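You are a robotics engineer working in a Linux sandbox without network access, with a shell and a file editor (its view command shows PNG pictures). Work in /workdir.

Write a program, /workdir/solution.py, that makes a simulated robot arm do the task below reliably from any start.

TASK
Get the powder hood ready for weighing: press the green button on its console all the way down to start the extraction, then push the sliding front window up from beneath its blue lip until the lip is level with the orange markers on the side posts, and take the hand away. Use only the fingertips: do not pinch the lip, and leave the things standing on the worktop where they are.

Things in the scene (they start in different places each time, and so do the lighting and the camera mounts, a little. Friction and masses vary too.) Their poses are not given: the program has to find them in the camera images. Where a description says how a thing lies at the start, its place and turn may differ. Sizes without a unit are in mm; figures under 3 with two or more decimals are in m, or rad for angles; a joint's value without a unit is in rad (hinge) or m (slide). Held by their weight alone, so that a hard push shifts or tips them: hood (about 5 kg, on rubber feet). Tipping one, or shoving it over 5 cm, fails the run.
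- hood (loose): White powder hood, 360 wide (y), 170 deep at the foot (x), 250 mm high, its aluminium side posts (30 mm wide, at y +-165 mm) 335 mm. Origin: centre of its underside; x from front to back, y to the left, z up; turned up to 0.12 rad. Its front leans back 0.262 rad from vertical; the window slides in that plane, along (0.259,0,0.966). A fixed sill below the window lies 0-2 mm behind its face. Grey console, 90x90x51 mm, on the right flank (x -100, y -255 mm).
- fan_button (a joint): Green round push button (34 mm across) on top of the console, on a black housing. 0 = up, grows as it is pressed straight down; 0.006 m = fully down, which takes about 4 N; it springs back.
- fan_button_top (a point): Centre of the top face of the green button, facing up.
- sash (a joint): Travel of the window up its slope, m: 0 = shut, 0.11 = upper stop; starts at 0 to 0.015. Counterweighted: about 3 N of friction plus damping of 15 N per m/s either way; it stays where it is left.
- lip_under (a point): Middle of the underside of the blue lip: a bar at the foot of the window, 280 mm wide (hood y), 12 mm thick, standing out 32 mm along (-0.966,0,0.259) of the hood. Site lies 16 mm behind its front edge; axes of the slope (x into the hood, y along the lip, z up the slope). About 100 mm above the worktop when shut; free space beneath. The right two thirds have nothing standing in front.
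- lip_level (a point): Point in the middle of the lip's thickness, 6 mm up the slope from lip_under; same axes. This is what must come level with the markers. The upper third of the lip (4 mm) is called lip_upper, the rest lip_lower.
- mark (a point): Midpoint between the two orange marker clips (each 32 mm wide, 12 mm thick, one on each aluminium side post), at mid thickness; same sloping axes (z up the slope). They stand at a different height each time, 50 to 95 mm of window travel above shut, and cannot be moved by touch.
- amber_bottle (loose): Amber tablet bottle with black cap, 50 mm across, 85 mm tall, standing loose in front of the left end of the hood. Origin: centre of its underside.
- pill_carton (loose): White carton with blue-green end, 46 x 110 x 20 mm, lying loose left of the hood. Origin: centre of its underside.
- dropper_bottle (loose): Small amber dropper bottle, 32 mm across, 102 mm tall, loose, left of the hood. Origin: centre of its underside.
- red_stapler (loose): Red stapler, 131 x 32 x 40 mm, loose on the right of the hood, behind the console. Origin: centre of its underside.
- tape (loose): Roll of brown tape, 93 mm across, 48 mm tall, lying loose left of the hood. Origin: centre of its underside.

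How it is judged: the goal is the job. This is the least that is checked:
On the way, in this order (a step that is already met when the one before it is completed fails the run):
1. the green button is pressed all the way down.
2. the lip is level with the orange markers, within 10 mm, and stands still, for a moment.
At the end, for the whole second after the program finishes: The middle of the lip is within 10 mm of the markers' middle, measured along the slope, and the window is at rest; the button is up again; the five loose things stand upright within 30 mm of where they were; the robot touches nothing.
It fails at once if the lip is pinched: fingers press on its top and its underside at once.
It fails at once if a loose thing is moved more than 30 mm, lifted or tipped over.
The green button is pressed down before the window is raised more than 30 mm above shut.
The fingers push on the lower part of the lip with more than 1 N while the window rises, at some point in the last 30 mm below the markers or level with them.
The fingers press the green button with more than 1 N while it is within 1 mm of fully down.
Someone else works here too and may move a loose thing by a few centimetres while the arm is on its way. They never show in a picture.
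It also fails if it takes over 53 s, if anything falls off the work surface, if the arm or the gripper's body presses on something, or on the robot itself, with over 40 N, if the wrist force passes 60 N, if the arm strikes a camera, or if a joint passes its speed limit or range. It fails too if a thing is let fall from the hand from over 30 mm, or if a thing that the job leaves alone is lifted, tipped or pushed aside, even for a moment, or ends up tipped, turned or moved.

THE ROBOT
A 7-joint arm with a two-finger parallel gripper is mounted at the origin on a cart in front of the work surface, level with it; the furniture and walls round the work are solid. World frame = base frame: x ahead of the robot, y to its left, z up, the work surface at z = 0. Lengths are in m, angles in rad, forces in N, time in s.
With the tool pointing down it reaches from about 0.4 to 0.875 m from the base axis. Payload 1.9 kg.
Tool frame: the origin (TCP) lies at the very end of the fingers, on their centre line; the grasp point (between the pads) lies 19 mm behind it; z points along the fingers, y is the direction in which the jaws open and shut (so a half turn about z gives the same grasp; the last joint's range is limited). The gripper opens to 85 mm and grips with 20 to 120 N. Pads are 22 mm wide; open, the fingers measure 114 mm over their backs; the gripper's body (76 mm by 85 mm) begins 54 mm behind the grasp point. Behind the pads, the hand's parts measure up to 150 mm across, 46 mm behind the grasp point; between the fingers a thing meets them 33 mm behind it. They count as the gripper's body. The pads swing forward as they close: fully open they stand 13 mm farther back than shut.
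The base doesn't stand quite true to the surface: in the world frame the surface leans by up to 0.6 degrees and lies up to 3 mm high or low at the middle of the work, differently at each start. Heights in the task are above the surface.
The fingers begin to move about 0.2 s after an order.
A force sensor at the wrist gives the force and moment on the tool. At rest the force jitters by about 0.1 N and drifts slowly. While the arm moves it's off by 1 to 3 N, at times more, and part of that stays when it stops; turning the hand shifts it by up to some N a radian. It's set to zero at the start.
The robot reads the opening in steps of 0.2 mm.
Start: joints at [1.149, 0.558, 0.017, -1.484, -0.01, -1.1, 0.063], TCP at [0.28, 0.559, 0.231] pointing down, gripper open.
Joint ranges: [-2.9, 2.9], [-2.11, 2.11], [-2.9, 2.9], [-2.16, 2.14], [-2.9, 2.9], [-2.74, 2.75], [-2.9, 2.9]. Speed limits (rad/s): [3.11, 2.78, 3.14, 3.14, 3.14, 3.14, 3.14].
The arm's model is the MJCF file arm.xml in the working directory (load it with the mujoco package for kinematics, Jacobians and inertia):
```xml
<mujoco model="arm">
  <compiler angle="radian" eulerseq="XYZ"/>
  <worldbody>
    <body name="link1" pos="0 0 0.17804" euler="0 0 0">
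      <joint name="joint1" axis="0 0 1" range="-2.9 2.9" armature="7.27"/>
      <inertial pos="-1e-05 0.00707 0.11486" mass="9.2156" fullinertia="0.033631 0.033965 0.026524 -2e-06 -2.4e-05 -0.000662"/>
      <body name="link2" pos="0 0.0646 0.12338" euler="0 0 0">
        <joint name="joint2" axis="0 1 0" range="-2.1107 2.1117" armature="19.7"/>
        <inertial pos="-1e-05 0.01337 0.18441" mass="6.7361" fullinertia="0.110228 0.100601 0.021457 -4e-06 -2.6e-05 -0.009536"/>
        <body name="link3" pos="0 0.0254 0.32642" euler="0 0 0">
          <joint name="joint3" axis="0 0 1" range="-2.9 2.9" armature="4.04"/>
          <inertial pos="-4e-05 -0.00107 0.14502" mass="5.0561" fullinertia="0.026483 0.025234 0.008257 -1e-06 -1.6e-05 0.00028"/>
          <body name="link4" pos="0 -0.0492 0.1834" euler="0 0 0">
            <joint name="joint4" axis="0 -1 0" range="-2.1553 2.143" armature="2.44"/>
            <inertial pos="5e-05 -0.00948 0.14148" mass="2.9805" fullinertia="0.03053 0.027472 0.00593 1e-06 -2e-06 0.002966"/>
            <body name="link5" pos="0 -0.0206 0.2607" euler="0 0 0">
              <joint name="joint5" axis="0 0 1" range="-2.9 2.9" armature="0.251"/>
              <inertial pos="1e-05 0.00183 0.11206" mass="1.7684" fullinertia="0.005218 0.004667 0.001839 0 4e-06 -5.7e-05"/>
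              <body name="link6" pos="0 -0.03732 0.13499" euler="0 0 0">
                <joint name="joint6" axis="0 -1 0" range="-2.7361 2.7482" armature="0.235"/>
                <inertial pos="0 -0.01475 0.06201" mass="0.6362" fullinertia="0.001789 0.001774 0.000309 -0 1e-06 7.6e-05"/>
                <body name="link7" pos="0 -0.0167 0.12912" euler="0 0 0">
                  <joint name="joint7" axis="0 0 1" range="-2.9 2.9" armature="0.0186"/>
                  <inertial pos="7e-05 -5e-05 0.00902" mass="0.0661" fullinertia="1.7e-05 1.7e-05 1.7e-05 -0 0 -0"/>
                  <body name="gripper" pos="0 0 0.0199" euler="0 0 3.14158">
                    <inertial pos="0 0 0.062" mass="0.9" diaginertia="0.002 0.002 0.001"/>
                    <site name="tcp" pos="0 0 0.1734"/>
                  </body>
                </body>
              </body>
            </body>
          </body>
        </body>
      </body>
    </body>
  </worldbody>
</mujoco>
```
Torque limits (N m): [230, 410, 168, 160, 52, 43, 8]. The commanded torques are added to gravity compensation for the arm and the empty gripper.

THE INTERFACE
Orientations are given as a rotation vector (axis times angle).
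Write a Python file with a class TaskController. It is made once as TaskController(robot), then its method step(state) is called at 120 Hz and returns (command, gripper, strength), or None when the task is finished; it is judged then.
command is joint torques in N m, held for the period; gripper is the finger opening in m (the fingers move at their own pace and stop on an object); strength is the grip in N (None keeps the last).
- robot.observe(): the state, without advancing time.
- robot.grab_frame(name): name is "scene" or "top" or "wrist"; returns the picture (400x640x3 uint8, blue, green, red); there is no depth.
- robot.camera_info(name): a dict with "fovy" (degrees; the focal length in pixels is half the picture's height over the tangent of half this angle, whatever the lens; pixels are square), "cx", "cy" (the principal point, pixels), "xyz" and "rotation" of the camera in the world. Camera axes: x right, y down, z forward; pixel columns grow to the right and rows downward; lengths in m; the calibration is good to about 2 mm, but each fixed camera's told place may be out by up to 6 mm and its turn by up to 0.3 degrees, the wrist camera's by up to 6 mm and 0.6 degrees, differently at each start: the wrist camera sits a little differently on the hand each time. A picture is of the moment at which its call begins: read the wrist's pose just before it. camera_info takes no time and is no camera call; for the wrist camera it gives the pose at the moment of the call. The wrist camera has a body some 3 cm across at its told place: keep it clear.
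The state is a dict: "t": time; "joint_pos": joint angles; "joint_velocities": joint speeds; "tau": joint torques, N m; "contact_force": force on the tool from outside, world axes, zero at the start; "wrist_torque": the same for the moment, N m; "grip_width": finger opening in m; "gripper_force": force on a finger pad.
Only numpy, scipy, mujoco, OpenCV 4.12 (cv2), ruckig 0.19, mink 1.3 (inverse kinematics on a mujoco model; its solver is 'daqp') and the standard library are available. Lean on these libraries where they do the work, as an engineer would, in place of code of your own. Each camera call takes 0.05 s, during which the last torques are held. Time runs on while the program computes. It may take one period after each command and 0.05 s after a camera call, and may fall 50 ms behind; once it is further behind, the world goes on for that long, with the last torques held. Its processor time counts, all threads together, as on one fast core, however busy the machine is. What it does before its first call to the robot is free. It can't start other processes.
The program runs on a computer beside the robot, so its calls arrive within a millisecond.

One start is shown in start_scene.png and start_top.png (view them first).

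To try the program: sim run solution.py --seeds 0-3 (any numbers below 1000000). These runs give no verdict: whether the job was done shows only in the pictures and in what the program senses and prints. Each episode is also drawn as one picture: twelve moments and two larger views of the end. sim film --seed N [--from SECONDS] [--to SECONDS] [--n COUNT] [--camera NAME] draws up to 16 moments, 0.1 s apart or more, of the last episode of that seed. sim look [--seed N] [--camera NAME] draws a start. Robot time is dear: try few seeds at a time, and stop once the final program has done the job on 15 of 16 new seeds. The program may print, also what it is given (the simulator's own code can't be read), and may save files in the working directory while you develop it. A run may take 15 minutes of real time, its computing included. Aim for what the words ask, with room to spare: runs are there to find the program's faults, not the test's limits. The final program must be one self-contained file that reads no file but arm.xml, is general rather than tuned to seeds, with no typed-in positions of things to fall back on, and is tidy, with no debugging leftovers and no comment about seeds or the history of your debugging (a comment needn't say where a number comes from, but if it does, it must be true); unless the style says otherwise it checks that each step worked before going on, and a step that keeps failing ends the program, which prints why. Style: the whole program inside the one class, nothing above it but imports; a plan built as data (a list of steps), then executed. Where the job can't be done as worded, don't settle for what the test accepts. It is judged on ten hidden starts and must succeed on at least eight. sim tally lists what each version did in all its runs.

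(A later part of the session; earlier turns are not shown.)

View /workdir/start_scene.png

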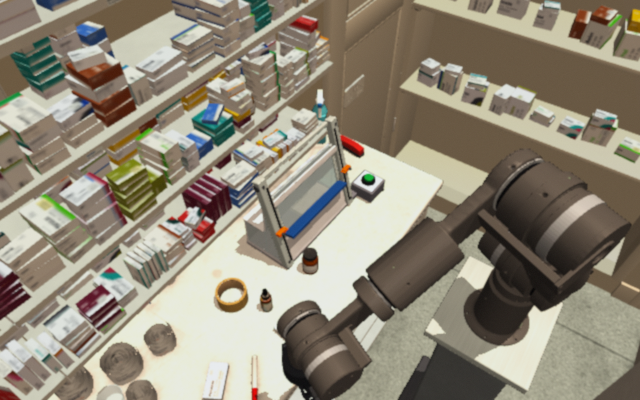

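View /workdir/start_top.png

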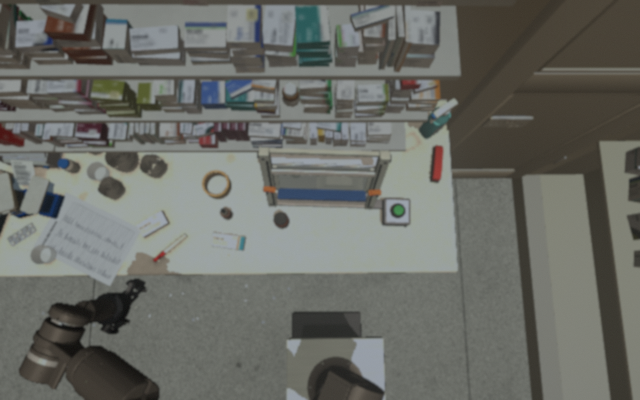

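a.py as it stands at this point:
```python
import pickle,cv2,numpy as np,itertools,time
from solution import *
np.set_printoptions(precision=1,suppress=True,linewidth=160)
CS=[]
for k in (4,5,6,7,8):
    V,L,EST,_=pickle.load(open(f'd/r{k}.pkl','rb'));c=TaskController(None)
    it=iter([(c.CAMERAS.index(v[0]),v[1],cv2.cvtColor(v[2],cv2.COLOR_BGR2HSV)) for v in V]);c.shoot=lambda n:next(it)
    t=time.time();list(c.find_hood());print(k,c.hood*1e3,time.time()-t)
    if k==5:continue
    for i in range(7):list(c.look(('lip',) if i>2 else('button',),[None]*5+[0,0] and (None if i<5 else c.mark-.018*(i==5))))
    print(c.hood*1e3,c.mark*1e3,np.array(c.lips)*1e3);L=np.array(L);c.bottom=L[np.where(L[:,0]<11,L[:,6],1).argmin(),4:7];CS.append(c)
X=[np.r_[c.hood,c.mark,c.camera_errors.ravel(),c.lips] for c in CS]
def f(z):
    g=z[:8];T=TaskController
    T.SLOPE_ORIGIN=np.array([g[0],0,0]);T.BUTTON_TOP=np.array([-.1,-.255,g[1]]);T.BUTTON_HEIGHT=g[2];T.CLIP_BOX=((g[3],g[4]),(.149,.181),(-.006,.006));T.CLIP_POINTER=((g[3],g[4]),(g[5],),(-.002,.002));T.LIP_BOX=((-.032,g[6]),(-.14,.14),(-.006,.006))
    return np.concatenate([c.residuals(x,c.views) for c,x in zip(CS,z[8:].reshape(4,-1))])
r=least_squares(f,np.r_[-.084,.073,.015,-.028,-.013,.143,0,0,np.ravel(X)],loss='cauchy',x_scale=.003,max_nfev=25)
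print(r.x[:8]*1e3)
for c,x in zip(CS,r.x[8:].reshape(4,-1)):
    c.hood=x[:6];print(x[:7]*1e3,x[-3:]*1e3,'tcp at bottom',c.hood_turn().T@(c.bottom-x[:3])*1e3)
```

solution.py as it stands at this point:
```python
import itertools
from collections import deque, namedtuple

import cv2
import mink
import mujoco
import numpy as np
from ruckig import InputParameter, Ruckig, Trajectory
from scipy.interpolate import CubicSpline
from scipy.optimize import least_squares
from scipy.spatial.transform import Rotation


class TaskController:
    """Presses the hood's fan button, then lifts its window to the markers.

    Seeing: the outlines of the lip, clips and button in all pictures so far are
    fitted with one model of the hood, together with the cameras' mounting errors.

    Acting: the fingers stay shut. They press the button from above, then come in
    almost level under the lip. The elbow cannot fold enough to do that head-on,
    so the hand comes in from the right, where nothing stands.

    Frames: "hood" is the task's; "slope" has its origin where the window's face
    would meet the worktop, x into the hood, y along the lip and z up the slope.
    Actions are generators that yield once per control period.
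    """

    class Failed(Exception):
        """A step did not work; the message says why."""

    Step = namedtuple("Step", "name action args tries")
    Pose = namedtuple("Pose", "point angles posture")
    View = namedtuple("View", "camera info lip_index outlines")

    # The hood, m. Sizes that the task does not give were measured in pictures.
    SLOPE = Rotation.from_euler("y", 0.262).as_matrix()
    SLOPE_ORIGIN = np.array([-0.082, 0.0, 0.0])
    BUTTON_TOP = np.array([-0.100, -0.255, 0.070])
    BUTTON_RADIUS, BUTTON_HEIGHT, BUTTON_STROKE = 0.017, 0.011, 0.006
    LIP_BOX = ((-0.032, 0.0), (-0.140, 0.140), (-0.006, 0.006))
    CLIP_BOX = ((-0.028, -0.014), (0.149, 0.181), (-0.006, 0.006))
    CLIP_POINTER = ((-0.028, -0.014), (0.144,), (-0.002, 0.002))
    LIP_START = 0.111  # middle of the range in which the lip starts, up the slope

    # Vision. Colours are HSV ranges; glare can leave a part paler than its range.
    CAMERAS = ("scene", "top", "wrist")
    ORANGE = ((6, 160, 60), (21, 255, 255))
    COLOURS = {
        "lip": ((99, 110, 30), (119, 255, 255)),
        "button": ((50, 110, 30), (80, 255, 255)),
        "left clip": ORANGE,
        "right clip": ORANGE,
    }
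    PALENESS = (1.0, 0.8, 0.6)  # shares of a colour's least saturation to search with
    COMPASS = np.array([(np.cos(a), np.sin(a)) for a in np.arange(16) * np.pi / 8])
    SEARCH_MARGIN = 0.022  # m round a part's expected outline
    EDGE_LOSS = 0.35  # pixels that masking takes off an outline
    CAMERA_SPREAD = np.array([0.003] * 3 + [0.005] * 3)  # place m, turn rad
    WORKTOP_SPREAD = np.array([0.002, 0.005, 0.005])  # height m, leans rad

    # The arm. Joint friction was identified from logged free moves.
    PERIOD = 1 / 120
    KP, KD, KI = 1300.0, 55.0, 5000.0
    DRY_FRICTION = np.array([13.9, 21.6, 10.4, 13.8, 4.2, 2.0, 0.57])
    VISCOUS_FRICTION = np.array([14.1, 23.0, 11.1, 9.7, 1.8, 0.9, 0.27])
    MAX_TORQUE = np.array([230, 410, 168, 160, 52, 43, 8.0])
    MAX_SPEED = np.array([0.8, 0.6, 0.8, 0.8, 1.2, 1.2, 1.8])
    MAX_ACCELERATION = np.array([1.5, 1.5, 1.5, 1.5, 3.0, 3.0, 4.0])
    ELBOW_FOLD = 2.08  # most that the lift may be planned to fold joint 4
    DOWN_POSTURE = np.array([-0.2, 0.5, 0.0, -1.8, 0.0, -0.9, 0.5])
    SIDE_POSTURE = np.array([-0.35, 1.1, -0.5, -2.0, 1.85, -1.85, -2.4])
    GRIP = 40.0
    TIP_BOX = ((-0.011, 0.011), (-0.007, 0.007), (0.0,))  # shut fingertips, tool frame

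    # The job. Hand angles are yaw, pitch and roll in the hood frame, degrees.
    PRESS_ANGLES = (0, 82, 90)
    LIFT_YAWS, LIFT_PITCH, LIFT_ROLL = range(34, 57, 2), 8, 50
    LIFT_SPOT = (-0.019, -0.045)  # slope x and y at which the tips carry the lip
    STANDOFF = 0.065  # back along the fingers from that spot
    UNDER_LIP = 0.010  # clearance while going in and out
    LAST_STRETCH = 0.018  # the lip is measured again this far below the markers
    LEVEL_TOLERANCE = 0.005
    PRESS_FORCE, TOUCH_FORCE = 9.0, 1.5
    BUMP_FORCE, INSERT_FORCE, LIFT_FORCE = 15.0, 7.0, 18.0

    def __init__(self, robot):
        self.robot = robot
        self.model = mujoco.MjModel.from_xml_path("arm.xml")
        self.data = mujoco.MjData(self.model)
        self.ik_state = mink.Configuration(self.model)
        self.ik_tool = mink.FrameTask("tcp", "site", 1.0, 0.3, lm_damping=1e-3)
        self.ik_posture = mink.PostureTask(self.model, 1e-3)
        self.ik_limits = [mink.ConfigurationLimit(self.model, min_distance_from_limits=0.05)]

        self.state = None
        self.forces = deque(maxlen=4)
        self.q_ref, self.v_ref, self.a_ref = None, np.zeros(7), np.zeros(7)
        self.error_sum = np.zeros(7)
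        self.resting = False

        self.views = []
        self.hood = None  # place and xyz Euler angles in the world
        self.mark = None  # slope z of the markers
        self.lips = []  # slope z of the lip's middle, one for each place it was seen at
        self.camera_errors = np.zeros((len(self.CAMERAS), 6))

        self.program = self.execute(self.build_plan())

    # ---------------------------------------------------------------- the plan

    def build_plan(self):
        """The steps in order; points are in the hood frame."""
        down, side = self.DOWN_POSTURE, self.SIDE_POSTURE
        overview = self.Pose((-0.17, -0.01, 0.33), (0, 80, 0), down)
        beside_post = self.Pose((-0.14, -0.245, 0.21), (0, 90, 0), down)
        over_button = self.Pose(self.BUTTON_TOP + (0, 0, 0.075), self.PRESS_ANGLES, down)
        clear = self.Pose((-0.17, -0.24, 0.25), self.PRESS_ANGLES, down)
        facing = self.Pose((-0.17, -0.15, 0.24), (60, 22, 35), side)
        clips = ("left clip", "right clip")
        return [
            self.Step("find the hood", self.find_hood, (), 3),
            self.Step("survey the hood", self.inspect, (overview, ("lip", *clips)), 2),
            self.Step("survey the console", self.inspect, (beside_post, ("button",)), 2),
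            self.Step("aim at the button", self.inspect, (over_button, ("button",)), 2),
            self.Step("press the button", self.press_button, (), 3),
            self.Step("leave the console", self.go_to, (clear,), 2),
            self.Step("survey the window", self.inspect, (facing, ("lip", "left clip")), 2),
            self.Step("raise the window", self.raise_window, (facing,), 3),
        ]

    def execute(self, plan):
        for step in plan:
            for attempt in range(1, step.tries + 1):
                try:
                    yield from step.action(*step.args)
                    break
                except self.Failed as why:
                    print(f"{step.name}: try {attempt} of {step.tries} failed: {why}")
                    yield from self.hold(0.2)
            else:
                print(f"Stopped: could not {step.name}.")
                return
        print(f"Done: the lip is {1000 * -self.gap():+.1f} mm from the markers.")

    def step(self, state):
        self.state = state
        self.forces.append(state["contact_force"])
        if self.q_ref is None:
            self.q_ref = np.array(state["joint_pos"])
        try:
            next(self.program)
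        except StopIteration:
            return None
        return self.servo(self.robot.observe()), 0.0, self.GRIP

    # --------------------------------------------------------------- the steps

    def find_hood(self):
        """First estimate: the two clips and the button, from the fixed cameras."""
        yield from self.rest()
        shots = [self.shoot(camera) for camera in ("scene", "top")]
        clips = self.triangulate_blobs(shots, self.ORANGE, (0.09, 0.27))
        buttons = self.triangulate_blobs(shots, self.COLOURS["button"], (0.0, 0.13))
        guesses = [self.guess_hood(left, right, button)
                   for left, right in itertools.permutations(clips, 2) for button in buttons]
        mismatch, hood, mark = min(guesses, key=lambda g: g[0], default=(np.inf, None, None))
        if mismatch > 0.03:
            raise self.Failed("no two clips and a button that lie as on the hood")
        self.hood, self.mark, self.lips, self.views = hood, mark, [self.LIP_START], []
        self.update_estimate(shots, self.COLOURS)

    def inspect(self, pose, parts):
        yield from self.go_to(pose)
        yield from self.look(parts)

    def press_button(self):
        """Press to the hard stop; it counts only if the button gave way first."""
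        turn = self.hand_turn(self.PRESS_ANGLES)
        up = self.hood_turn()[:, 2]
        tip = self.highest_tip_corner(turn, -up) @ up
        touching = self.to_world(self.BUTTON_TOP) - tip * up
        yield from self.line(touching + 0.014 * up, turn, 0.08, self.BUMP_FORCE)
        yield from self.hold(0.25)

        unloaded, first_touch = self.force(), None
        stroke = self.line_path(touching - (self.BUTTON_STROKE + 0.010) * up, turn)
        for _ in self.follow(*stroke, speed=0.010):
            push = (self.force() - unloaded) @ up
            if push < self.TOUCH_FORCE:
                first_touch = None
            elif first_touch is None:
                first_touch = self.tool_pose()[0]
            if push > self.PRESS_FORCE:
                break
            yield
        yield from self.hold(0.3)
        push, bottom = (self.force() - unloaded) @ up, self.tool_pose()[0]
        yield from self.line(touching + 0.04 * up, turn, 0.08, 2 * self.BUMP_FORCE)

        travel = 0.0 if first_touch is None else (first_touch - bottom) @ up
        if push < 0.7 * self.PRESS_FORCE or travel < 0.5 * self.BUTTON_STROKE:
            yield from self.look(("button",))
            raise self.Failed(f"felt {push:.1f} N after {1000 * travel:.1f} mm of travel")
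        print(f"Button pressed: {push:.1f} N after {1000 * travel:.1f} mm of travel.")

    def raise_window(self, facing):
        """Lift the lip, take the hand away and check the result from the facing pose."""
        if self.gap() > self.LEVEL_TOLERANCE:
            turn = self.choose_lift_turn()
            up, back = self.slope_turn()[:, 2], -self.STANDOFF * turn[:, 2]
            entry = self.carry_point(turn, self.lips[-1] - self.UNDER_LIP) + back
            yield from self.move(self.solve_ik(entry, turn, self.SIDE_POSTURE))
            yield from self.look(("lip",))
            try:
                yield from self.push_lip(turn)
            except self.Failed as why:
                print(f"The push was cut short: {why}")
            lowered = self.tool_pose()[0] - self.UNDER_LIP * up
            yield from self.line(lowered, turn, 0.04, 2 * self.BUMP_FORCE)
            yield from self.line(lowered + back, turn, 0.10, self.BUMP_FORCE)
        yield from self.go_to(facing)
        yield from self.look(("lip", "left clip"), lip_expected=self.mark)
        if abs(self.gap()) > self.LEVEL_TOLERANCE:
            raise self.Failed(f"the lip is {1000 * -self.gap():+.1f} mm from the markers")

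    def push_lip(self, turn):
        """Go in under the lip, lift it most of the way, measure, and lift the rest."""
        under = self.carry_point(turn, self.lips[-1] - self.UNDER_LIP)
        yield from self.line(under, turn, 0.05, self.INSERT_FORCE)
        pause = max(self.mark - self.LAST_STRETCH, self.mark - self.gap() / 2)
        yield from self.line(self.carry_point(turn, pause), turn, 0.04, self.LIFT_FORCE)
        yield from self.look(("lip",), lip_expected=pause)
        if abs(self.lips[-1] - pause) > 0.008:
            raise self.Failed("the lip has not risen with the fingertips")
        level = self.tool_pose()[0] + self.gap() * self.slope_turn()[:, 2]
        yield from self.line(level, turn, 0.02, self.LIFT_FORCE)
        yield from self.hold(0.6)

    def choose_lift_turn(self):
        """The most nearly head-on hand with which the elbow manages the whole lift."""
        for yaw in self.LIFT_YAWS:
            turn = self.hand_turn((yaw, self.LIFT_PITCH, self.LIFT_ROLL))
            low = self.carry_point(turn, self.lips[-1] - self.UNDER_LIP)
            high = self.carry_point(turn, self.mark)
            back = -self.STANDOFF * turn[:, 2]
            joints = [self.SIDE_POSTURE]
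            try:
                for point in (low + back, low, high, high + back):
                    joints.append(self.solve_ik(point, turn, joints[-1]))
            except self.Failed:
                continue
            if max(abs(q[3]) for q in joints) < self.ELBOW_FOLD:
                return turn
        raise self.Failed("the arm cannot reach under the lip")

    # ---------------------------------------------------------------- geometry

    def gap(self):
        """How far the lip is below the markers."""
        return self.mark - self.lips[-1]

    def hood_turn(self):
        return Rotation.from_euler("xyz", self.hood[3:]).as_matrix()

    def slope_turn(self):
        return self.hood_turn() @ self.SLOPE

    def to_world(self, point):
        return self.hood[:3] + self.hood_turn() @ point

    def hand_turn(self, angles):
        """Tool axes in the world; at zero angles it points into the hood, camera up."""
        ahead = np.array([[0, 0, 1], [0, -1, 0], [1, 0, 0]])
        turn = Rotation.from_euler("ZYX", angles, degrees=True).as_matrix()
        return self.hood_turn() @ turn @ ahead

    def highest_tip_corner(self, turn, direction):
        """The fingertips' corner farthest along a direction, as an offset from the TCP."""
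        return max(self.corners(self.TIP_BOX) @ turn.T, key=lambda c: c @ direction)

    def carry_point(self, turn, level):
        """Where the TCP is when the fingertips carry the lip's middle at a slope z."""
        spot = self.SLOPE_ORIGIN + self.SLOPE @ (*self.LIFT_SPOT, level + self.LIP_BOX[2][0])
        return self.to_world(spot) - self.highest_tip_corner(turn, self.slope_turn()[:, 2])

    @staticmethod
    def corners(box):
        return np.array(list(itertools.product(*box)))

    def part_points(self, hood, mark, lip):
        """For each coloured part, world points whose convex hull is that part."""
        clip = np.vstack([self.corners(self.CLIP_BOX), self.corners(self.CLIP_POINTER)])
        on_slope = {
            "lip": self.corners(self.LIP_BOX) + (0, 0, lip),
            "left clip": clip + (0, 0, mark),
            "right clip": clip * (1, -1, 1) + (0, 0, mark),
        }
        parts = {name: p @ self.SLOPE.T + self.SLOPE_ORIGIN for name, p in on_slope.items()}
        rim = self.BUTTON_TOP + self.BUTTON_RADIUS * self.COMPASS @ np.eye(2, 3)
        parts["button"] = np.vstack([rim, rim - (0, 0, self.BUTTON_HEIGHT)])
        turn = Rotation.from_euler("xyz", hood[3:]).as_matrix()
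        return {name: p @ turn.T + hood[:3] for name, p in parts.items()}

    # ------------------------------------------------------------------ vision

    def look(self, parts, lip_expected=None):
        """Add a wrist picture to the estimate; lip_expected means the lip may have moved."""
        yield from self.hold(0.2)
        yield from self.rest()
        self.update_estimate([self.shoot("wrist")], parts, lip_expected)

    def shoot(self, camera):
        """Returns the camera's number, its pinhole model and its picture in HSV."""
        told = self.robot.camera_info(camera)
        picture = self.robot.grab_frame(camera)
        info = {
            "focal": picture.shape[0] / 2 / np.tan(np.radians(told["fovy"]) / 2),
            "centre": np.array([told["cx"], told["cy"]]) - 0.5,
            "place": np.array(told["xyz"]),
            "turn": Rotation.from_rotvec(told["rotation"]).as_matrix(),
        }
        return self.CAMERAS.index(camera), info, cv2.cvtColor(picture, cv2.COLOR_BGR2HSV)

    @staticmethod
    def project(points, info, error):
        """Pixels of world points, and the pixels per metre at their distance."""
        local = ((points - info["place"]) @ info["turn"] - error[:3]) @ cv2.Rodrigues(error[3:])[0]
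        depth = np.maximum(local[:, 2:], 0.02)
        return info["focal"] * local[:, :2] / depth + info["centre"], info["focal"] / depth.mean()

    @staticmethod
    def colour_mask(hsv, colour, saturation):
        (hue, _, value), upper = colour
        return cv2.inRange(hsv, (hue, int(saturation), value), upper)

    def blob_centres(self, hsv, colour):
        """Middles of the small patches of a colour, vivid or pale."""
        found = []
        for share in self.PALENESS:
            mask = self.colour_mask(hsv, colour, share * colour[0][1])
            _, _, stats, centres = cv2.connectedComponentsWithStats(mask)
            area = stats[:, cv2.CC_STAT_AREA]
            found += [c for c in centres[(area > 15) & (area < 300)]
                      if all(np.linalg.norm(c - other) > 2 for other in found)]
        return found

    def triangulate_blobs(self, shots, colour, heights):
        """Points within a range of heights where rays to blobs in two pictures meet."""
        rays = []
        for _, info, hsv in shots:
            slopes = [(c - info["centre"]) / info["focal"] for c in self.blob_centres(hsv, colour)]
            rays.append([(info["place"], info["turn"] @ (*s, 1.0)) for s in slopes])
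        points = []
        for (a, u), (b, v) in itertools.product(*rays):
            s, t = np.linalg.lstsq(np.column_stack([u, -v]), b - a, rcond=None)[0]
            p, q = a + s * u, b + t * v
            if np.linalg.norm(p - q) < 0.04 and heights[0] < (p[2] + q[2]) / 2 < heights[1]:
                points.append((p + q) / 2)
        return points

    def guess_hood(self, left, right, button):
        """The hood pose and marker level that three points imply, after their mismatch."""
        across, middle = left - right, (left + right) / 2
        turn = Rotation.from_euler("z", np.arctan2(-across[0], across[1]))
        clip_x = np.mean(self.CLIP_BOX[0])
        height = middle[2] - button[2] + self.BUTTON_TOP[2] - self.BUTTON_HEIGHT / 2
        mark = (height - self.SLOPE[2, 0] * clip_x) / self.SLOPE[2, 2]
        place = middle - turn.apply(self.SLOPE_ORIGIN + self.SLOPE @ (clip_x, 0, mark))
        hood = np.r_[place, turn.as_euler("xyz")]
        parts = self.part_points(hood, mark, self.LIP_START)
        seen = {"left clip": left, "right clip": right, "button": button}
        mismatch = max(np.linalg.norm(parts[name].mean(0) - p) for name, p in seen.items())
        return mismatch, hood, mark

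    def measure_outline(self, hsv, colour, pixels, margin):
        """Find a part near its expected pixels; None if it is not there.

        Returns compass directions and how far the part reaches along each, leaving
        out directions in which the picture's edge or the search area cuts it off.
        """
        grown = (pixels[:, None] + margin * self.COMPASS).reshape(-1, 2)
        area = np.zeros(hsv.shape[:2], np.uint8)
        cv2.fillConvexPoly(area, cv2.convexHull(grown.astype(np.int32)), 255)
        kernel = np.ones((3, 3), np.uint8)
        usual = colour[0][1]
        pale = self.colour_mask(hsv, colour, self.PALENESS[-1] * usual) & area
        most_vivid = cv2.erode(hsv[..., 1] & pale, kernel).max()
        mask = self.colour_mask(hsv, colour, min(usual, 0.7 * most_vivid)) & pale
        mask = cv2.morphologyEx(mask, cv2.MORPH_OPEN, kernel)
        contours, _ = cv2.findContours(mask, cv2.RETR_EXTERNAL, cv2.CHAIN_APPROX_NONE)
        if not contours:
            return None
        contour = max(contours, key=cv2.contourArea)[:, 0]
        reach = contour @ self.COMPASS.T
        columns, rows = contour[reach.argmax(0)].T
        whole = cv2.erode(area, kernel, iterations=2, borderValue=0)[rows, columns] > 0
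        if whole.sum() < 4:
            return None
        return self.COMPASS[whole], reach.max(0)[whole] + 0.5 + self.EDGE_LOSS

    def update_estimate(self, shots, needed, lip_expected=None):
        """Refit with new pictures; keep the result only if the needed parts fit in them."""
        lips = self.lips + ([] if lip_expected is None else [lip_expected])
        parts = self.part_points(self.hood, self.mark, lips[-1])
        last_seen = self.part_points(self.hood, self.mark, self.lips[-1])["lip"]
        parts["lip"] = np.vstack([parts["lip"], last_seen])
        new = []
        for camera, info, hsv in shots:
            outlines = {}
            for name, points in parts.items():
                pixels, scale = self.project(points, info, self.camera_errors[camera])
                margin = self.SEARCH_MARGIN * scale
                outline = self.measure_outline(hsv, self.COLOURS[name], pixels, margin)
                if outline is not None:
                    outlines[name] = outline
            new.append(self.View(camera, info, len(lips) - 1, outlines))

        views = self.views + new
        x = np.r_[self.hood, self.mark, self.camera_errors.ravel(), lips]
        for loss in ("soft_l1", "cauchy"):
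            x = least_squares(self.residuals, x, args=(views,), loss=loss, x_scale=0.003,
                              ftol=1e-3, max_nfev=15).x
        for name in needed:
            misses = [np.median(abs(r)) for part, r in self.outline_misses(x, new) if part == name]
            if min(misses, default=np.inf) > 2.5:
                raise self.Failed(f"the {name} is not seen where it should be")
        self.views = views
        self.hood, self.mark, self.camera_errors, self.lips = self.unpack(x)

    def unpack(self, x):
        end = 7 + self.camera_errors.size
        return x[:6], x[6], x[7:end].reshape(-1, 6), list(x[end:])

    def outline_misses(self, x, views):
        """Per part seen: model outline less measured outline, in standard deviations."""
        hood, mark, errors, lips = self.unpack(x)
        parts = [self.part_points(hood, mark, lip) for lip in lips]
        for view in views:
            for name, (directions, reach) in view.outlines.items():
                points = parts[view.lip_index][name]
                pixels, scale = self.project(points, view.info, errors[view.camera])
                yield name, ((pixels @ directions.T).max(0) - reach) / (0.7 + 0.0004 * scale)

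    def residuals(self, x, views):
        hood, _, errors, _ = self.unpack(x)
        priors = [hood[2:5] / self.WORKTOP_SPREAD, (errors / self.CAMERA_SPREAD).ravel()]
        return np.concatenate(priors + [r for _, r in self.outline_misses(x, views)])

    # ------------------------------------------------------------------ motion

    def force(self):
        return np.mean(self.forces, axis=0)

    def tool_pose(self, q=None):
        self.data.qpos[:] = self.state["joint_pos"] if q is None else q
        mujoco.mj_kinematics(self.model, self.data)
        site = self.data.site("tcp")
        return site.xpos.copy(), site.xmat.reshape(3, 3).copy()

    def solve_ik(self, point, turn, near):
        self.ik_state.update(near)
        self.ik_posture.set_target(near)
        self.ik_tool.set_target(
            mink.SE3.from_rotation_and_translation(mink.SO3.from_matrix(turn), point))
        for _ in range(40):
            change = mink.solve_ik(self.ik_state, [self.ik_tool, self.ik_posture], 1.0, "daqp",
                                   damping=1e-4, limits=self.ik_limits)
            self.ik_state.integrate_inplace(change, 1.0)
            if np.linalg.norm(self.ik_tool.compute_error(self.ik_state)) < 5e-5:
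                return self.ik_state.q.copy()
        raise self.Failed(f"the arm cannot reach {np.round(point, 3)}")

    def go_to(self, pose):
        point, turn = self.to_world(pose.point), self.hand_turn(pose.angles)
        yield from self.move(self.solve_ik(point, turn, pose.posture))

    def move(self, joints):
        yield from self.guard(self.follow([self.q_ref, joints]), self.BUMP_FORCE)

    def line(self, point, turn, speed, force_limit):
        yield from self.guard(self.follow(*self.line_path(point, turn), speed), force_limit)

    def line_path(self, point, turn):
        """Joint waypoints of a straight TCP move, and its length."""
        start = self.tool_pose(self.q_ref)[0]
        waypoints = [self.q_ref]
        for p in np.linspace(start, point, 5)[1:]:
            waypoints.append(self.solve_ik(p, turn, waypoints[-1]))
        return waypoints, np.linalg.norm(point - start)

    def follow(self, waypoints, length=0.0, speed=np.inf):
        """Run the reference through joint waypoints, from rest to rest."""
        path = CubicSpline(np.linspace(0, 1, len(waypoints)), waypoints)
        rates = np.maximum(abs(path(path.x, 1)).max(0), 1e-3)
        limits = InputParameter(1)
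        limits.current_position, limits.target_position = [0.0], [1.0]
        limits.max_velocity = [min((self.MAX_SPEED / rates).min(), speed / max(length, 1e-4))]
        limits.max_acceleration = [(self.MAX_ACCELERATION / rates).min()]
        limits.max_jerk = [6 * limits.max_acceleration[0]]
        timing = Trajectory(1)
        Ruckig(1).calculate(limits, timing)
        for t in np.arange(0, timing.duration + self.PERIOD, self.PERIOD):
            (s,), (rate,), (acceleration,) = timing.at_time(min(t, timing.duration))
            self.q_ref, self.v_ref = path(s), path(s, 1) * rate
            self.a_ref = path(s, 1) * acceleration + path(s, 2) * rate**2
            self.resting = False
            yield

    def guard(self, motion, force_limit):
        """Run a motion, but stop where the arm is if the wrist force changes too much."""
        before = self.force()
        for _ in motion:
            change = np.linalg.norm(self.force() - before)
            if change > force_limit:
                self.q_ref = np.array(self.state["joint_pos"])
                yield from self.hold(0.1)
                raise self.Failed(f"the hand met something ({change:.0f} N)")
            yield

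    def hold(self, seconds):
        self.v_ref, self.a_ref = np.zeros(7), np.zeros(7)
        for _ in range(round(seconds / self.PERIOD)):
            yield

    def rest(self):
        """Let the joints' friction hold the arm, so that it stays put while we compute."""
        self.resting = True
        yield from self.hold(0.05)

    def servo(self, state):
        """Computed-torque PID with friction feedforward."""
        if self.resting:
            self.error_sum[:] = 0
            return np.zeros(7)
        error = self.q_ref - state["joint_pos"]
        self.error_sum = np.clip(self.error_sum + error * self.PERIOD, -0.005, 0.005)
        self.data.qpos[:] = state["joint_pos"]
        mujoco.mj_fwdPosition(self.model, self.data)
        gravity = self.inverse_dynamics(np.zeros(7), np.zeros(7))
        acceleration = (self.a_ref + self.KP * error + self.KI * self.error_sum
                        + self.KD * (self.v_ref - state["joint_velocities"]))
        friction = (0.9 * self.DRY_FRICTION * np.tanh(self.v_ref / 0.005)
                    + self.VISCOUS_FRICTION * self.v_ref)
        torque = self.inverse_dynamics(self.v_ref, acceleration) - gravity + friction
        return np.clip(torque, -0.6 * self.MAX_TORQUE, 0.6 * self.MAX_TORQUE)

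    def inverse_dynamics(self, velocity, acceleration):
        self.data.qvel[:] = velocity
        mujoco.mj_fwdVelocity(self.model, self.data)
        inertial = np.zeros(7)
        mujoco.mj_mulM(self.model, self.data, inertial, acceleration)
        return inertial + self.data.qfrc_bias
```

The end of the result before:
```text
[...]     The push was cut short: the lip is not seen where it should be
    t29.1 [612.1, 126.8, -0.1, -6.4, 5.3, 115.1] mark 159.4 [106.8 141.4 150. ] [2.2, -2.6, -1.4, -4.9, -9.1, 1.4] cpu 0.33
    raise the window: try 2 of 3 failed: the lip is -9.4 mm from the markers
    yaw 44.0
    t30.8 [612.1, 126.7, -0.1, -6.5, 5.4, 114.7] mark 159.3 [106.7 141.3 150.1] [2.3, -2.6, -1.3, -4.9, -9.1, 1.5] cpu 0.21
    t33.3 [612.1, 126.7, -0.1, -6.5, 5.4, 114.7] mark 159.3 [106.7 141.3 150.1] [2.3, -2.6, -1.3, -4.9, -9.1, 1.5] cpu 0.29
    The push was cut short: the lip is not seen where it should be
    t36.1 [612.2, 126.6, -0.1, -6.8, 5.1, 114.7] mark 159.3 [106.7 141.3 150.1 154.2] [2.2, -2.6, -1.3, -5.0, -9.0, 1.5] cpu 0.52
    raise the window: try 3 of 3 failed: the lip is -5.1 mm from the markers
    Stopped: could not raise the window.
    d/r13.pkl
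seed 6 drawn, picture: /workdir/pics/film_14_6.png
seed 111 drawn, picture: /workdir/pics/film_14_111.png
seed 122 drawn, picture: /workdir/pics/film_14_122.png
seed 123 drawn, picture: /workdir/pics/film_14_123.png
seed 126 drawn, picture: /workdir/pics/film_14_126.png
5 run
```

```bash
cd /workdir; cat > a.py <<'E'
import pickle,cv2,numpy as np
from solution import *
o=[]
for f,i in(('r9',5),('r13',7)):
    V=pickle.load(open(f'd/{f}.pkl','rb'))[0];I=V[i][2];h=cv2.cvtColor(I,cv2.COLOR_BGR2HSV);J=I//2
    J[cv2.inRange(h,*TaskController.COLOURS['lip'])>0]=(255,0,0);J[cv2.inRange(h,*TaskController.ORANGE)>0]=(0,128,255)
    o.append(cv2.resize(np.hstack([I,J]),None,fx=1.5,fy=1.5,interpolation=0))
    k=cv2.erode(cv2.inRange(h,(95,70,5),(122,255,255)),np.ones((5,5),np.uint8))>0;print(np.percentile(h[k],[1,10,50,90,99],axis=0))
cv2.imwrite('m.png',np.vstack(o))
E
python a.py
```

View /workdir/m.png

```text
[[103.  72.  70.]
 [106.  78.  75.]
 [108.  95.  93.]
 [109. 111. 103.]
 [111. 170. 113.]]
[[104.  92.  71.]
 [105. 131.  76.]
 [106. 166. 105.]
 [108. 175. 123.]
 [112. 183. 126.]]
```

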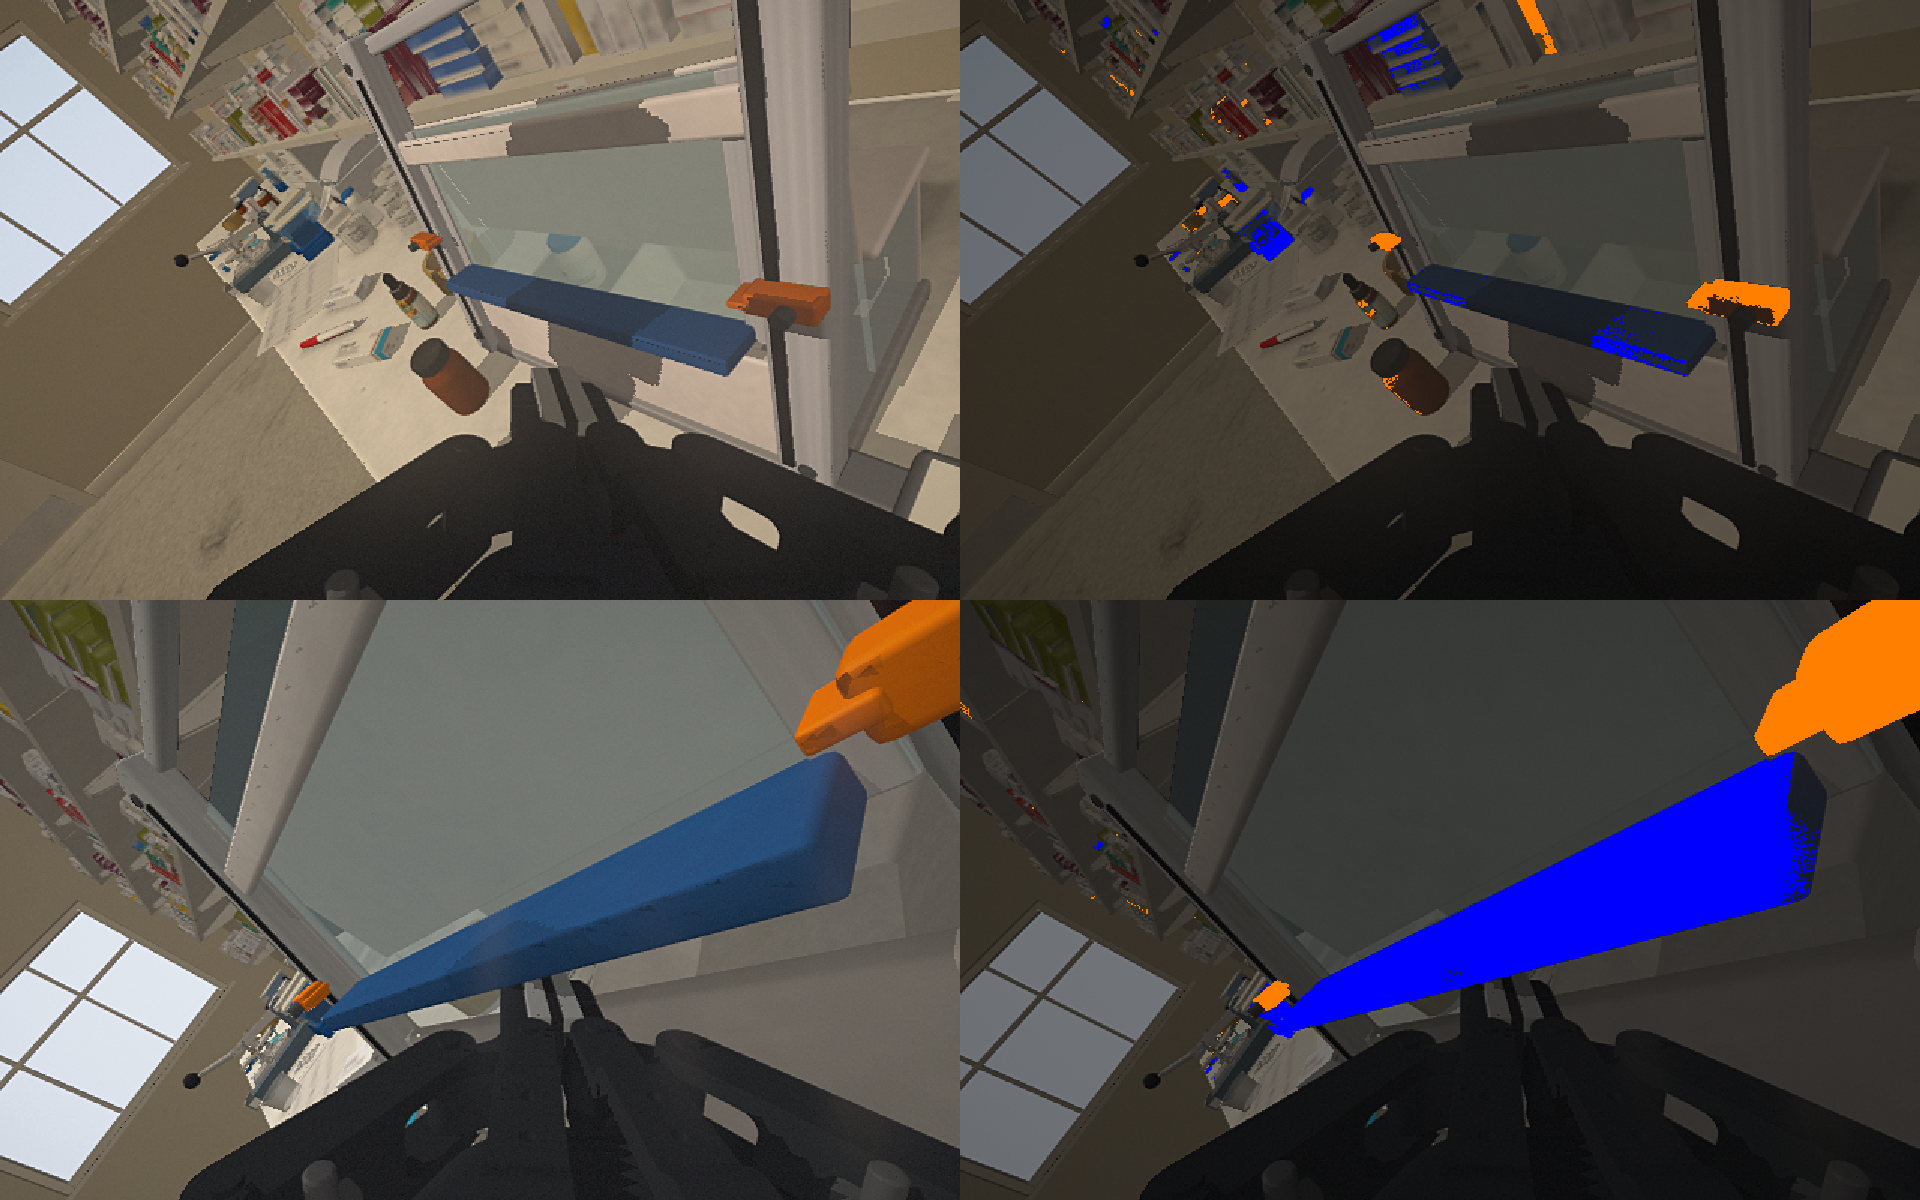

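```bash
cd /workdir; python - <<'E'
s=open('solution.py').read()
s=s.replace("((50, 110, 30), (80","((50, 90, 30), (80").replace("((99, 110, 30), (119","((99, 60, 30), (119")
s=s.replace("    EDGE_LOSS = 0.35  # pixels that masking takes off an outline\n","    OUTLINE_POINTS = 32\n    EDGE_INSET = 0.6  # pixels by which a mask's outline lies inside the true edge\n")
s=s.replace('''        """Find a part near its expected pixels; None if it is not there.

        Returns compass directions and how far the part reaches along each, leaving
        out directions in which the picture's edge or the search area cuts it off.
        """''','''        """Pixels along the edge of a part near where it is expected; None if it is not there.

        Stretches where the picture's border or the search area cuts it off are left out.
        """''')
old=s[s.index("        reach = contour @"):s.index("    def update_estimate")]
s=s.replace(old,'''        inside = cv2.erode(area, kernel, iterations=2, borderValue=0)
        edge = contour[inside[contour[:, 1], contour[:, 0]] > 0]
        if len(edge) < self.OUTLINE_POINTS / 2:
            return None
        return edge[np.linspace(0, len(edge) - 1, self.OUTLINE_POINTS).astype(int)]

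''')
s=s.replace('''        for loss in ("soft_l1", "cauchy"):
            x = least_squares(self.residuals, x, args=(views,), loss=loss, x_scale=0.003,
                              ftol=1e-3, max_nfev=15).x
''','''        # First draw the model over the outlines, so that no edge settles on the wrong side.
        for floor, loss in ((0.0, "soft_l1"), (-np.inf, "cauchy")):
            x = least_squares(self.residuals, x, args=(views, floor), loss=loss, x_scale=0.003,
                              ftol=1e-3, max_nfev=15).x
''')
old=s[s.index("    def outline_misses"):s.index("    # ------------------------------------------------------------------ motion")]
s=s.replace(old,'''    def outline_misses(self, x, views):
        """Per part seen: how far its outline lies outside the model's, in standard deviations."""
        hood, mark, errors, lips = self.unpack(x)
        parts = [self.part_points(hood, mark, lip) for lip in lips]
        for view in views:
            for name, outline in view.outlines.items():
                points = parts[view.lip_index][name]
                pixels, scale = self.project(points, view.info, errors[view.camera])
                hull = pixels[cv2.convexHull(pixels.astype(np.float32), returnPoints=False)[:, 0]]
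                along = np.roll(hull, -1, axis=0) - hull
                outward = along[:, ::-1] * (1, -1) / np.linalg.norm(along, axis=1, keepdims=True)
                outside = (outline @ outward.T - (hull * outward).sum(1)).max(1)
                yield name, (outside + self.EDGE_INSET) / (0.7 + 0.0004 * scale)

    def residuals(self, x, views, floor):
        hood, _, errors, _ = self.unpack(x)
        priors = [hood[2:5] / self.WORKTOP_SPREAD, (errors / self.CAMERA_SPREAD).ravel()]
        misses = [np.maximum(r, floor) for _, r in self.outline_misses(x, views)]
        return np.concatenate(priors + misses)

''')
open('solution.py','w').write(s)
E
cat > rep.py <<'E'
import pickle,cv2,numpy as np,itertools,time,sys
from solution import *
np.set_printoptions(precision=1,suppress=True,linewidth=200)
for k in (4,5,6,7,8,9,10,11,12,13):
    V,L,EST,_=pickle.load(open(f'd/r{k}.pkl','rb'));c=TaskController(None)
    it=iter([(c.CAMERAS.index(v[0]),v[1],cv2.cvtColor(v[2],cv2.COLOR_BGR2HSV)) for v in V]);c.shoot=lambda n:next(it)
    t=time.time();list(c.find_hood());print(k,c.hood*1e3)
    if k==5:continue
    for i in range(min(7,len(V)-2)):
        list(c.look((),None if i<5 else c.mark-.018*(i==5)))
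        x=np.r_[c.hood,c.mark,c.camera_errors.ravel(),c.lips]
        print('   ',c.hood*1e3,round(c.mark*1e3,1),np.array(c.lips)*1e3,[(n[:2],round(float(np.median(abs(r))),1),round(float(np.median(r)),1)) for n,r in c.outline_misses(x,c.views[-1:])])
    print('   old',EST[-1][0]*1e3,EST[-1][1]*1e3,np.array(EST[-1][2])*1e3,time.time()-t)
E
python rep.py
cat > a.py <<'E'
import pickle,cv2,numpy as np
from scipy.spatial.transform import Rotation as R
c,ref=pickle.load(open('d/p1.pkl','rb'))['top'];f=200/np.tan(np.radians(c['fovy'])/2)
sift=cv2.SIFT_create(contrastThreshold=.01);mk=np.zeros((400,640),np.uint8);mk[125:]=255
k0,d0=sift.detectAndCompute(ref,mk);out=[]
for s in range(100,130):
    I=cv2.imread(f'lk/top_{s}.png');k,d=sift.detectAndCompute(I,mk);m=[a for a,b in cv2.BFMatcher().knnMatch(d,d0,2) if a.distance<.75*b.distance]
    H,_=cv2.findHomography(np.float32([k[a.queryIdx].pt for a in m]),np.float32([k0[a.trainIdx].pt for a in m]),cv2.RANSAC,2.5)
    h=cv2.cvtColor(I,cv2.COLOR_BGR2HSV);mm=cv2.inRange(h,(99,80,30),(119,255,255));mm[:150]=0;mm[:,:200]=0
    n,l,st,_=cv2.connectedComponentsWithStats(mm);P=np.argwhere(l==1+st[1:,4].argmax())[:,::-1].astype(np.float32)
    P=cv2.perspectiveTransform(P[None],H)[0];v=R.from_rotvec(c['rotation']).apply(np.c_[(P-[c['cx'],c['cy']])/f,np.ones(len(P))]);W=c['xyz']+v*((.115-c['xyz'][2])/v[:,2:])
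    yaw=-np.polyfit(W[:,1],W[:,0],1)[0];out.append((s,W[:,0].mean()+.069,W[:,1].mean()+.069*yaw,yaw))
np.set_printoptions(precision=3,suppress=True);print(np.array(sorted(out,key=lambda o:o[2])))
E
python a.py
```

```text
4 [629.   38.8  -0.3   4.7  -0.8 -99.4]
    [ 622.8   38.1   -0.4    4.1    0.2 -102.8] 188.0 [116.1] [('li', 1.1, 1.0), ('le', 0.4, 0.1), ('ri', 0.2, -0.2), ('bu', 0.3, -0.3)]
    [627.2  39.9  -0.   10.6   2.1 -98.7] 186.7 [115.9] [('li', 1.4, 0.7), ('ri', 0.2, -0.1), ('bu', 0.2, -0.0)]
    [627.2  41.1  -0.2  11.1   1.8 -98.2] 187.2 [116.4] [('bu', 0.4, -0.4)]
    [627.3  41.    0.5   9.    0.2 -98.3] 187.4 [115.3] [('li', 0.7, 0.6), ('le', 0.4, -0.4), ('ri', 0.3, -0.3)]
    [627.4  41.   -0.4   7.1  -0.5 -98.1] 188.0 [115.] [('li', 0.4, 0.2), ('le', 0.5, -0.5)]
    [627.5  41.1  -0.5   7.2  -1.9 -98.3] 188.3 [115.1 171.3] [('li', 0.6, 0.4), ('le', 0.4, -0.3), ('ri', 1.1, -0.8)]
    [627.6  41.   -0.6   7.   -2.6 -98.5] 188.5 [115.2 171.4 188.7] [('li', 0.5, 0.3), ('le', 0.6, -0.6), ('ri', 0.6, -0.4)]
   old [628.2  41.8  -1.5   9.9   2.5 -99.9] 189.480752285904 [116.1 172.2 189.4] 5.088210344314575
5 [663.4 -11.    0.1  -2.6   2.2 -31.3]
6 [676.5 -28.2  -0.2  -0.5  -1.3  21.3]
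    [674.6 -30.1  -0.3   0.1  -2.2  19.6] 175.2 [110.4] [('li', 0.9, 0.7), ('le', 0.2, 0.2), ('ri', 0.3, -0.0), ('bu', 0.3, -0.2)]
    [678.4 -31.8   0.1   6.3  -0.4  24. ] 173.2 [110.] [('li', 1.1, 1.1), ('ri', 0.2, 0.1), ('bu', 0.3, 0.1)]
    [677.  -29.   -0.1   6.4  -0.7  24.2] 173.6 [110.2] [('bu', 0.2, -0.1)]
    [678.3 -29.5  -0.9   3.8  -5.3  21.1] 174.0 [107.7] [('li', 0.7, 0.7), ('le', 0.5, -0.5), ('ri', 0.4, -0.3)]
    [678.6 -29.6  -1.8   0.9  -7.8  21.4] 174.8 [107.6] [('li', 0.4, 0.3), ('le', 0.4, -0.4)]
    [679.2 -29.5  -1.2   2.6 -10.8  19.9] 174.7 [106.9 156.6] [('li', 0.3, 0.3), ('le', 0.3, -0.2), ('ri', 0.8, -0.8)]
    [679.3 -29.5  -1.2   2.5 -12.   19.6] 174.8 [106.9 156.6 175.1] [('li', 0.6, 0.4), ('le', 0.6, -0.6), ('ri', 0.4, -0.4)]
   old [678.9 -29.3  -3.6   3.3  -0.8  19.1] 176.28344085034985 [108.9 158.4 176.1] 3.124593734741211
7 [635.6  65.7  -0.4  -1.5   2.9 101.8]
    [637.9  64.8  -0.8  -2.3   5.1 105.2] 168.0 [115.9] [('li', 1.1, 1.1), ('le', 0.2, -0.0), ('ri', 0.5, -0.5), ('bu', 0.6, -0.5)]
    [636.9  64.   -0.6   0.2  13.4 105. ] 167.0 [116.4] [('li', 1.7, 1.0), ('ri', 0.7, 0.2), ('bu', 0.3, -0.3)]
    [638.4  65.2  -0.6   0.7  10.6 105.1] 167.9 [117.] [('bu', 0.6, -0.6)]
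    [638.3  65.2   1.5  -3.6   4.9 106.1] 169.1 [116.8] [('li', 0.8, 0.8), ('le', 0.6, -0.5), ('ri', 0.4, -0.3)]
    [638.4  65.3   1.5  -3.8   3.2 106.5] 169.4 [116.6] [('li', 0.3, 0.2), ('le', 0.4, -0.3)]
    [638.9  65.4   2.2  -1.8   1.3 104.9] 169.1 [115.9 151.2] [('li', 0.2, 0.0), ('le', 0.5, -0.4), ('ri', 0.8, -0.8)]
    [639.   65.4   2.2  -1.6   0.5 104.5] 169.0 [115.8 151.2 169.3] [('li', 0.4, 0.4), ('le', 0.7, -0.7), ('ri', 0.5, -0.4)]
   old [638.   65.6  -0.3  -0.5  13.7 104.2] 170.05573559981164 [117.4 152.5 170.3] 4.134345769882202
8 [681.8  32.2  -0.5   5.5  -0.5 -52.7]
    [685.3  31.6  -0.9   5.7   0.5 -54.6] 172.6 [108.5] [('li', 1.3, 1.2), ('le', 0.4, -0.0), ('ri', 0.4, -0.1), ('bu', 0.3, -0.2)]
    [685.   33.4  -0.3  13.    5.9 -52. ] 171.1 [108.] [('li', 1.2, 1.0), ('ri', 0.3, 0.1), ('bu', 0.2, -0.1)]
    [682.5  35.5  -0.6  12.6   4.4 -51.8] 171.8 [108.5] [('bu', 0.4, -0.3)]
    [682.5  35.4  -0.4   9.6   3.  -51.6] 172.1 [107.2] [('li', 0.7, 0.5), ('le', 0.6, -0.5), ('ri', 0.4, -0.4)]
    [682.6  35.5  -1.1   8.    1.2 -51. ] 172.8 [107.] [('li', 0.3, 0.2), ('le', 0.4, -0.4)]
    [682.9  35.6  -0.8   9.3  -0.4 -51.5] 172.9 [106.7 155. ] [('li', 0.4, 0.2), ('le', 0.3, -0.3), ('ri', 1.2, -0.9)]
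    [683.   35.6  -0.8   9.2  -1.2 -52. ] 172.9 [106.7 155.  173.6] [('li', 0.6, 0.6), ('le', 0.8, -0.8), ('ri', 0.6, -0.5)]
   old [682.7  35.9  -2.9  10.    9.9 -53.4] 173.9972832829053 [108.2 156.1 174. ] 4.2831268310546875
9 [647.3  20.4  -0.2  -2.2  -2.8  32.8]
    [649.3  19.8   0.5  -3.6  -2.9  34.2] 161.3 [119.9] [('li', 1.0, 0.7), ('le', 0.2, 0.0), ('ri', 0.4, -0.2), ('bu', 0.3, -0.3)]
    [650.6  18.3   0.4  -5.5  -1.5  34.2] 161.2 [120.7] [('li', 1.4, 1.2), ('ri', 0.5, 0.2), ('bu', 0.4, -0.4)]
    [653.4  21.5   0.6  -3.2  -1.2  35.2] 161.5 [121.] [('bu', 0.5, -0.5)]
    [652.2  21.6   1.1  -5.9   0.5  38. ] 161.8 [120.] [('li', 0.7, -0.3), ('le', 0.5, -0.5), ('ri', 0.6, -0.5)]
    [652.2  21.6   1.   -6.4   0.7  38.1] 161.8 [119.9] [('li', 0.8, -0.0), ('le', 0.5, -0.5), ('ri', 0.4, -0.4)]
   old [652.7  21.6   0.6  -3.3   0.2  36.4] 160.58831625094567 [118.] 3.1755776405334473
10 [663.4 -11.    0.1  -2.6   2.2 -31.3]
    [656.  -10.7   0.8  -2.1   7.3 -30.6] 183.6 [121.1] [('li', 1.1, 1.1), ('le', 0.3, -0.1), ('ri', 0.2, -0.2), ('bu', 0.3, -0.2)]
    [655.5 -10.6   1.2   4.8  20.1 -28.2] 181.3 [120.6] [('li', 1.5, 1.0), ('ri', 0.4, 0.3), ('bu', 0.3, -0.2)]
    [653.8  -8.3   1.    4.6  18.6 -28.2] 182.0 [120.9] [('bu', 0.2, -0.2)]
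    [654.7  -8.4   3.    2.3  11.7 -29.7] 182.5 [120.5] [('li', 0.7, 0.7), ('le', 0.4, -0.4), ('ri', 0.5, -0.5)]
    [654.9  -8.3   1.9   0.1   9.2 -29.3] 183.6 [120.6] [('li', 0.3, 0.2), ('le', 0.5, -0.5)]
    [655.5  -8.3   2.3   1.2   5.4 -30.7] 183.8 [120.3 165.7] [('li', 0.3, 0.3), ('le', 0.4, -0.3), ('ri', 1.5, -1.5)]
    [655.7  -8.2   2.3   1.3   4.5 -31.1] 183.9 [120.3 165.7 184.2] [('li', 0.5, 0.4), ('le', 0.7, -0.7), ('ri', 0.5, -0.5)]
   old [654.7  -8.2   3.    1.5  13.4 -30.2] 182.1957809562343 [118.7 164.  181.8] 4.45925760269165
11 [662.3  -7.7   0.1   0.2  -1.4 -71.9]
    [666.5 -10.7  -0.3  -0.9  -1.6 -73.2] 177.9 [120.2] [('li', 1.0, 1.0), ('le', 0.1, -0.0), ('ri', 0.3, -0.2), ('bu', 0.2, -0.2)]
    [668.2 -11.1  -0.1   0.1  -0.3 -71.4] 177.2 [120.1] [('li', 1.2, 0.8), ('ri', 0.4, 0.1), ('bu', 0.3, -0.2)]
    [670.9  -9.4   0.1   1.1  -0.7 -71. ] 177.6 [120.4] [('bu', 0.3, -0.3)]
    [670.3  -9.1   1.1  -1.1  -1.  -69.3] 177.9 [119.] [('li', 0.6, 0.5), ('le', 0.5, -0.5), ('ri', 0.7, -0.6)]
    [670.6  -9.1  -0.   -3.4  -3.  -69.2] 178.8 [119.] [('li', 0.2, 0.2), ('le', 0.4, -0.3)]
    [670.8  -9.    0.3  -2.4  -3.8 -69.7] 178.7 [118.7 160.9] [('li', 0.3, 0.2), ('le', 0.3, -0.2), ('ri', 0.7, -0.7)]
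    [670.9  -9.1   0.3  -2.7  -4.5 -69.9] 178.7 [118.7 160.8 179.7] [('li', 0.5, 0.3), ('le', 0.6, -0.6), ('ri', 0.6, -0.6)]
   old [670.4  -8.8   1.2  -2.    0.7 -70.4] 177.14812926629153 [116.7 158.7 177.5] 3.1059114933013916
12 [663.  -99.8  -0.1   3.4  -0.2 -76.7]
    [660.7 -99.4   0.8   3.    0.3 -75.6] 192.4 [110.5] [('li', 1.0, 0.9), ('le', 0.4, 0.1), ('ri', 0.4, -0.3), ('bu', 0.3, -0.2)]
    [661.  -99.9   4.3   8.3   7.2 -75.3] 190.6 [109.7] [('li', 1.0, 0.7), ('ri', 0.5, -0.0), ('bu', 0.2, 0.0)]
    [661.4 -99.8   4.1   8.4   6.7 -75.2] 190.9 [109.9] [('bu', 0.3, -0.2)]
    [ 661.4 -100.1    2.7    6.9    7.3  -75.4] 190.9 [108.8] [('li', 0.6, 0.6), ('le', 0.4, -0.4), ('ri', 0.5, -0.4)]
    [ 661.8 -100.2    1.7    4.3    4.7  -75.4] 191.9 [108.7] [('li', 0.3, 0.2), ('le', 0.5, -0.5)]
    [ 662.3 -100.1    2.     5.5    2.   -76.5] 192.2 [108.5 174.1] [('li', 0.3, 0.2), ('le', 0.3, -0.3), ('ri', 0.9, -0.9)]
    [ 662.4 -100.     1.9    5.6    1.5  -76.9] 192.1 [108.4 174.1 192.6] [('li', 0.5, 0.4), ('le', 0.7, -0.7), ('ri', 0.5, -0.4)]
   old [661.6 -99.8   2.5   5.1   7.1 -76.1] 190.86603508915002 [107.1 172.6 190.6] 3.228447675704956
13 [610.8 129.7  -0.2  -1.   29.1 115.8]
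    [612.5 127.7   0.3  -4.4   7.7 113.7] 158.4 [107.7] [('li', 1.1, 0.9), ('le', 0.3, 0.1), ('ri', 0.3, -0.2), ('bu', 0.4, -0.4)]
    [613.7 128.3   0.3  -3.4   6.7 114.5] 158.4 [108.5] [('li', 1.3, 0.9), ('ri', 0.4, 0.1), ('bu', 0.3, -0.3)]
    [612.7 126.4   0.2  -4.    5.  114.7] 159.0 [108.9] [('bu', 0.3, -0.3)]
    [612.3 126.4   0.1  -6.3   5.  115.7] 159.3 [108.1] [('li', 0.8, 0.7), ('le', 0.5, -0.5), ('ri', 0.5, -0.3)]
    [613.2 126.1  -0.6  -9.1  -2.9 113.8] 160.9 [108.] [('li', 0.3, 0.2), ('le', 0.5, -0.3), ('ri', 0.8, -0.4)]
    [612.9 126.   -1.   -9.8  -1.4 114.7] 161.2 [108.4 143.5] [('li', 0.4, 0.2), ('le', 0.4, -0.2), ('ri', 0.9, -0.9)]
    [613.  126.1  -0.9  -9.3  -1.9 114.4] 161.1 [108.4 143.4 143.7] [('li', 0.5, 0.5), ('le', 0.4, -0.4), ('ri', 0.4, -0.4)]
   old [612.2 126.6  -0.1  -6.8   5.1 114.7] 159.3194748581459 [106.7 141.3 150.1 154.2] 4.002612829208374
[[123.      0.66   -0.092  -0.074]
 [120.      0.677  -0.08    0.035]
 [114.      0.684  -0.078   0.049]
 [113.      0.628  -0.065   0.026]
 [127.      0.625  -0.055   0.094]
 [106.      0.648  -0.047   0.001]
 [129.      0.658  -0.024   0.089]
 [107.      0.64   -0.022   0.053]
 [110.      0.661  -0.018   0.002]
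 [118.      0.672  -0.013  -0.024]
 [122.      0.673  -0.003  -0.067]
 [119.      0.65    0.003   0.028]
 [121.      0.663   0.003   0.02 ]
 [103.      0.61    0.009   0.084]
 [117.      0.667   0.012  -0.036]
 [108.      0.65    0.02   -0.033]
 [101.      0.665   0.021   0.025]
 [125.      0.651   0.025  -0.078]
 [112.      0.64    0.026  -0.112]
 [111.      0.653   0.034   0.042]
 [100.      0.694   0.046  -0.103]
 [102.      0.657   0.046  -0.041]
 [116.      0.653   0.062   0.105]
 [104.      0.691   0.062  -0.086]
 [115.      0.642   0.072   0.076]
 [128.      0.624   0.075  -0.021]
 [109.      0.642   0.084  -0.038]
 [105.      0.664   0.126   0.006]
 [126.      0.61    0.133   0.114]
 [124.      0.652   0.136   0.059]]
```

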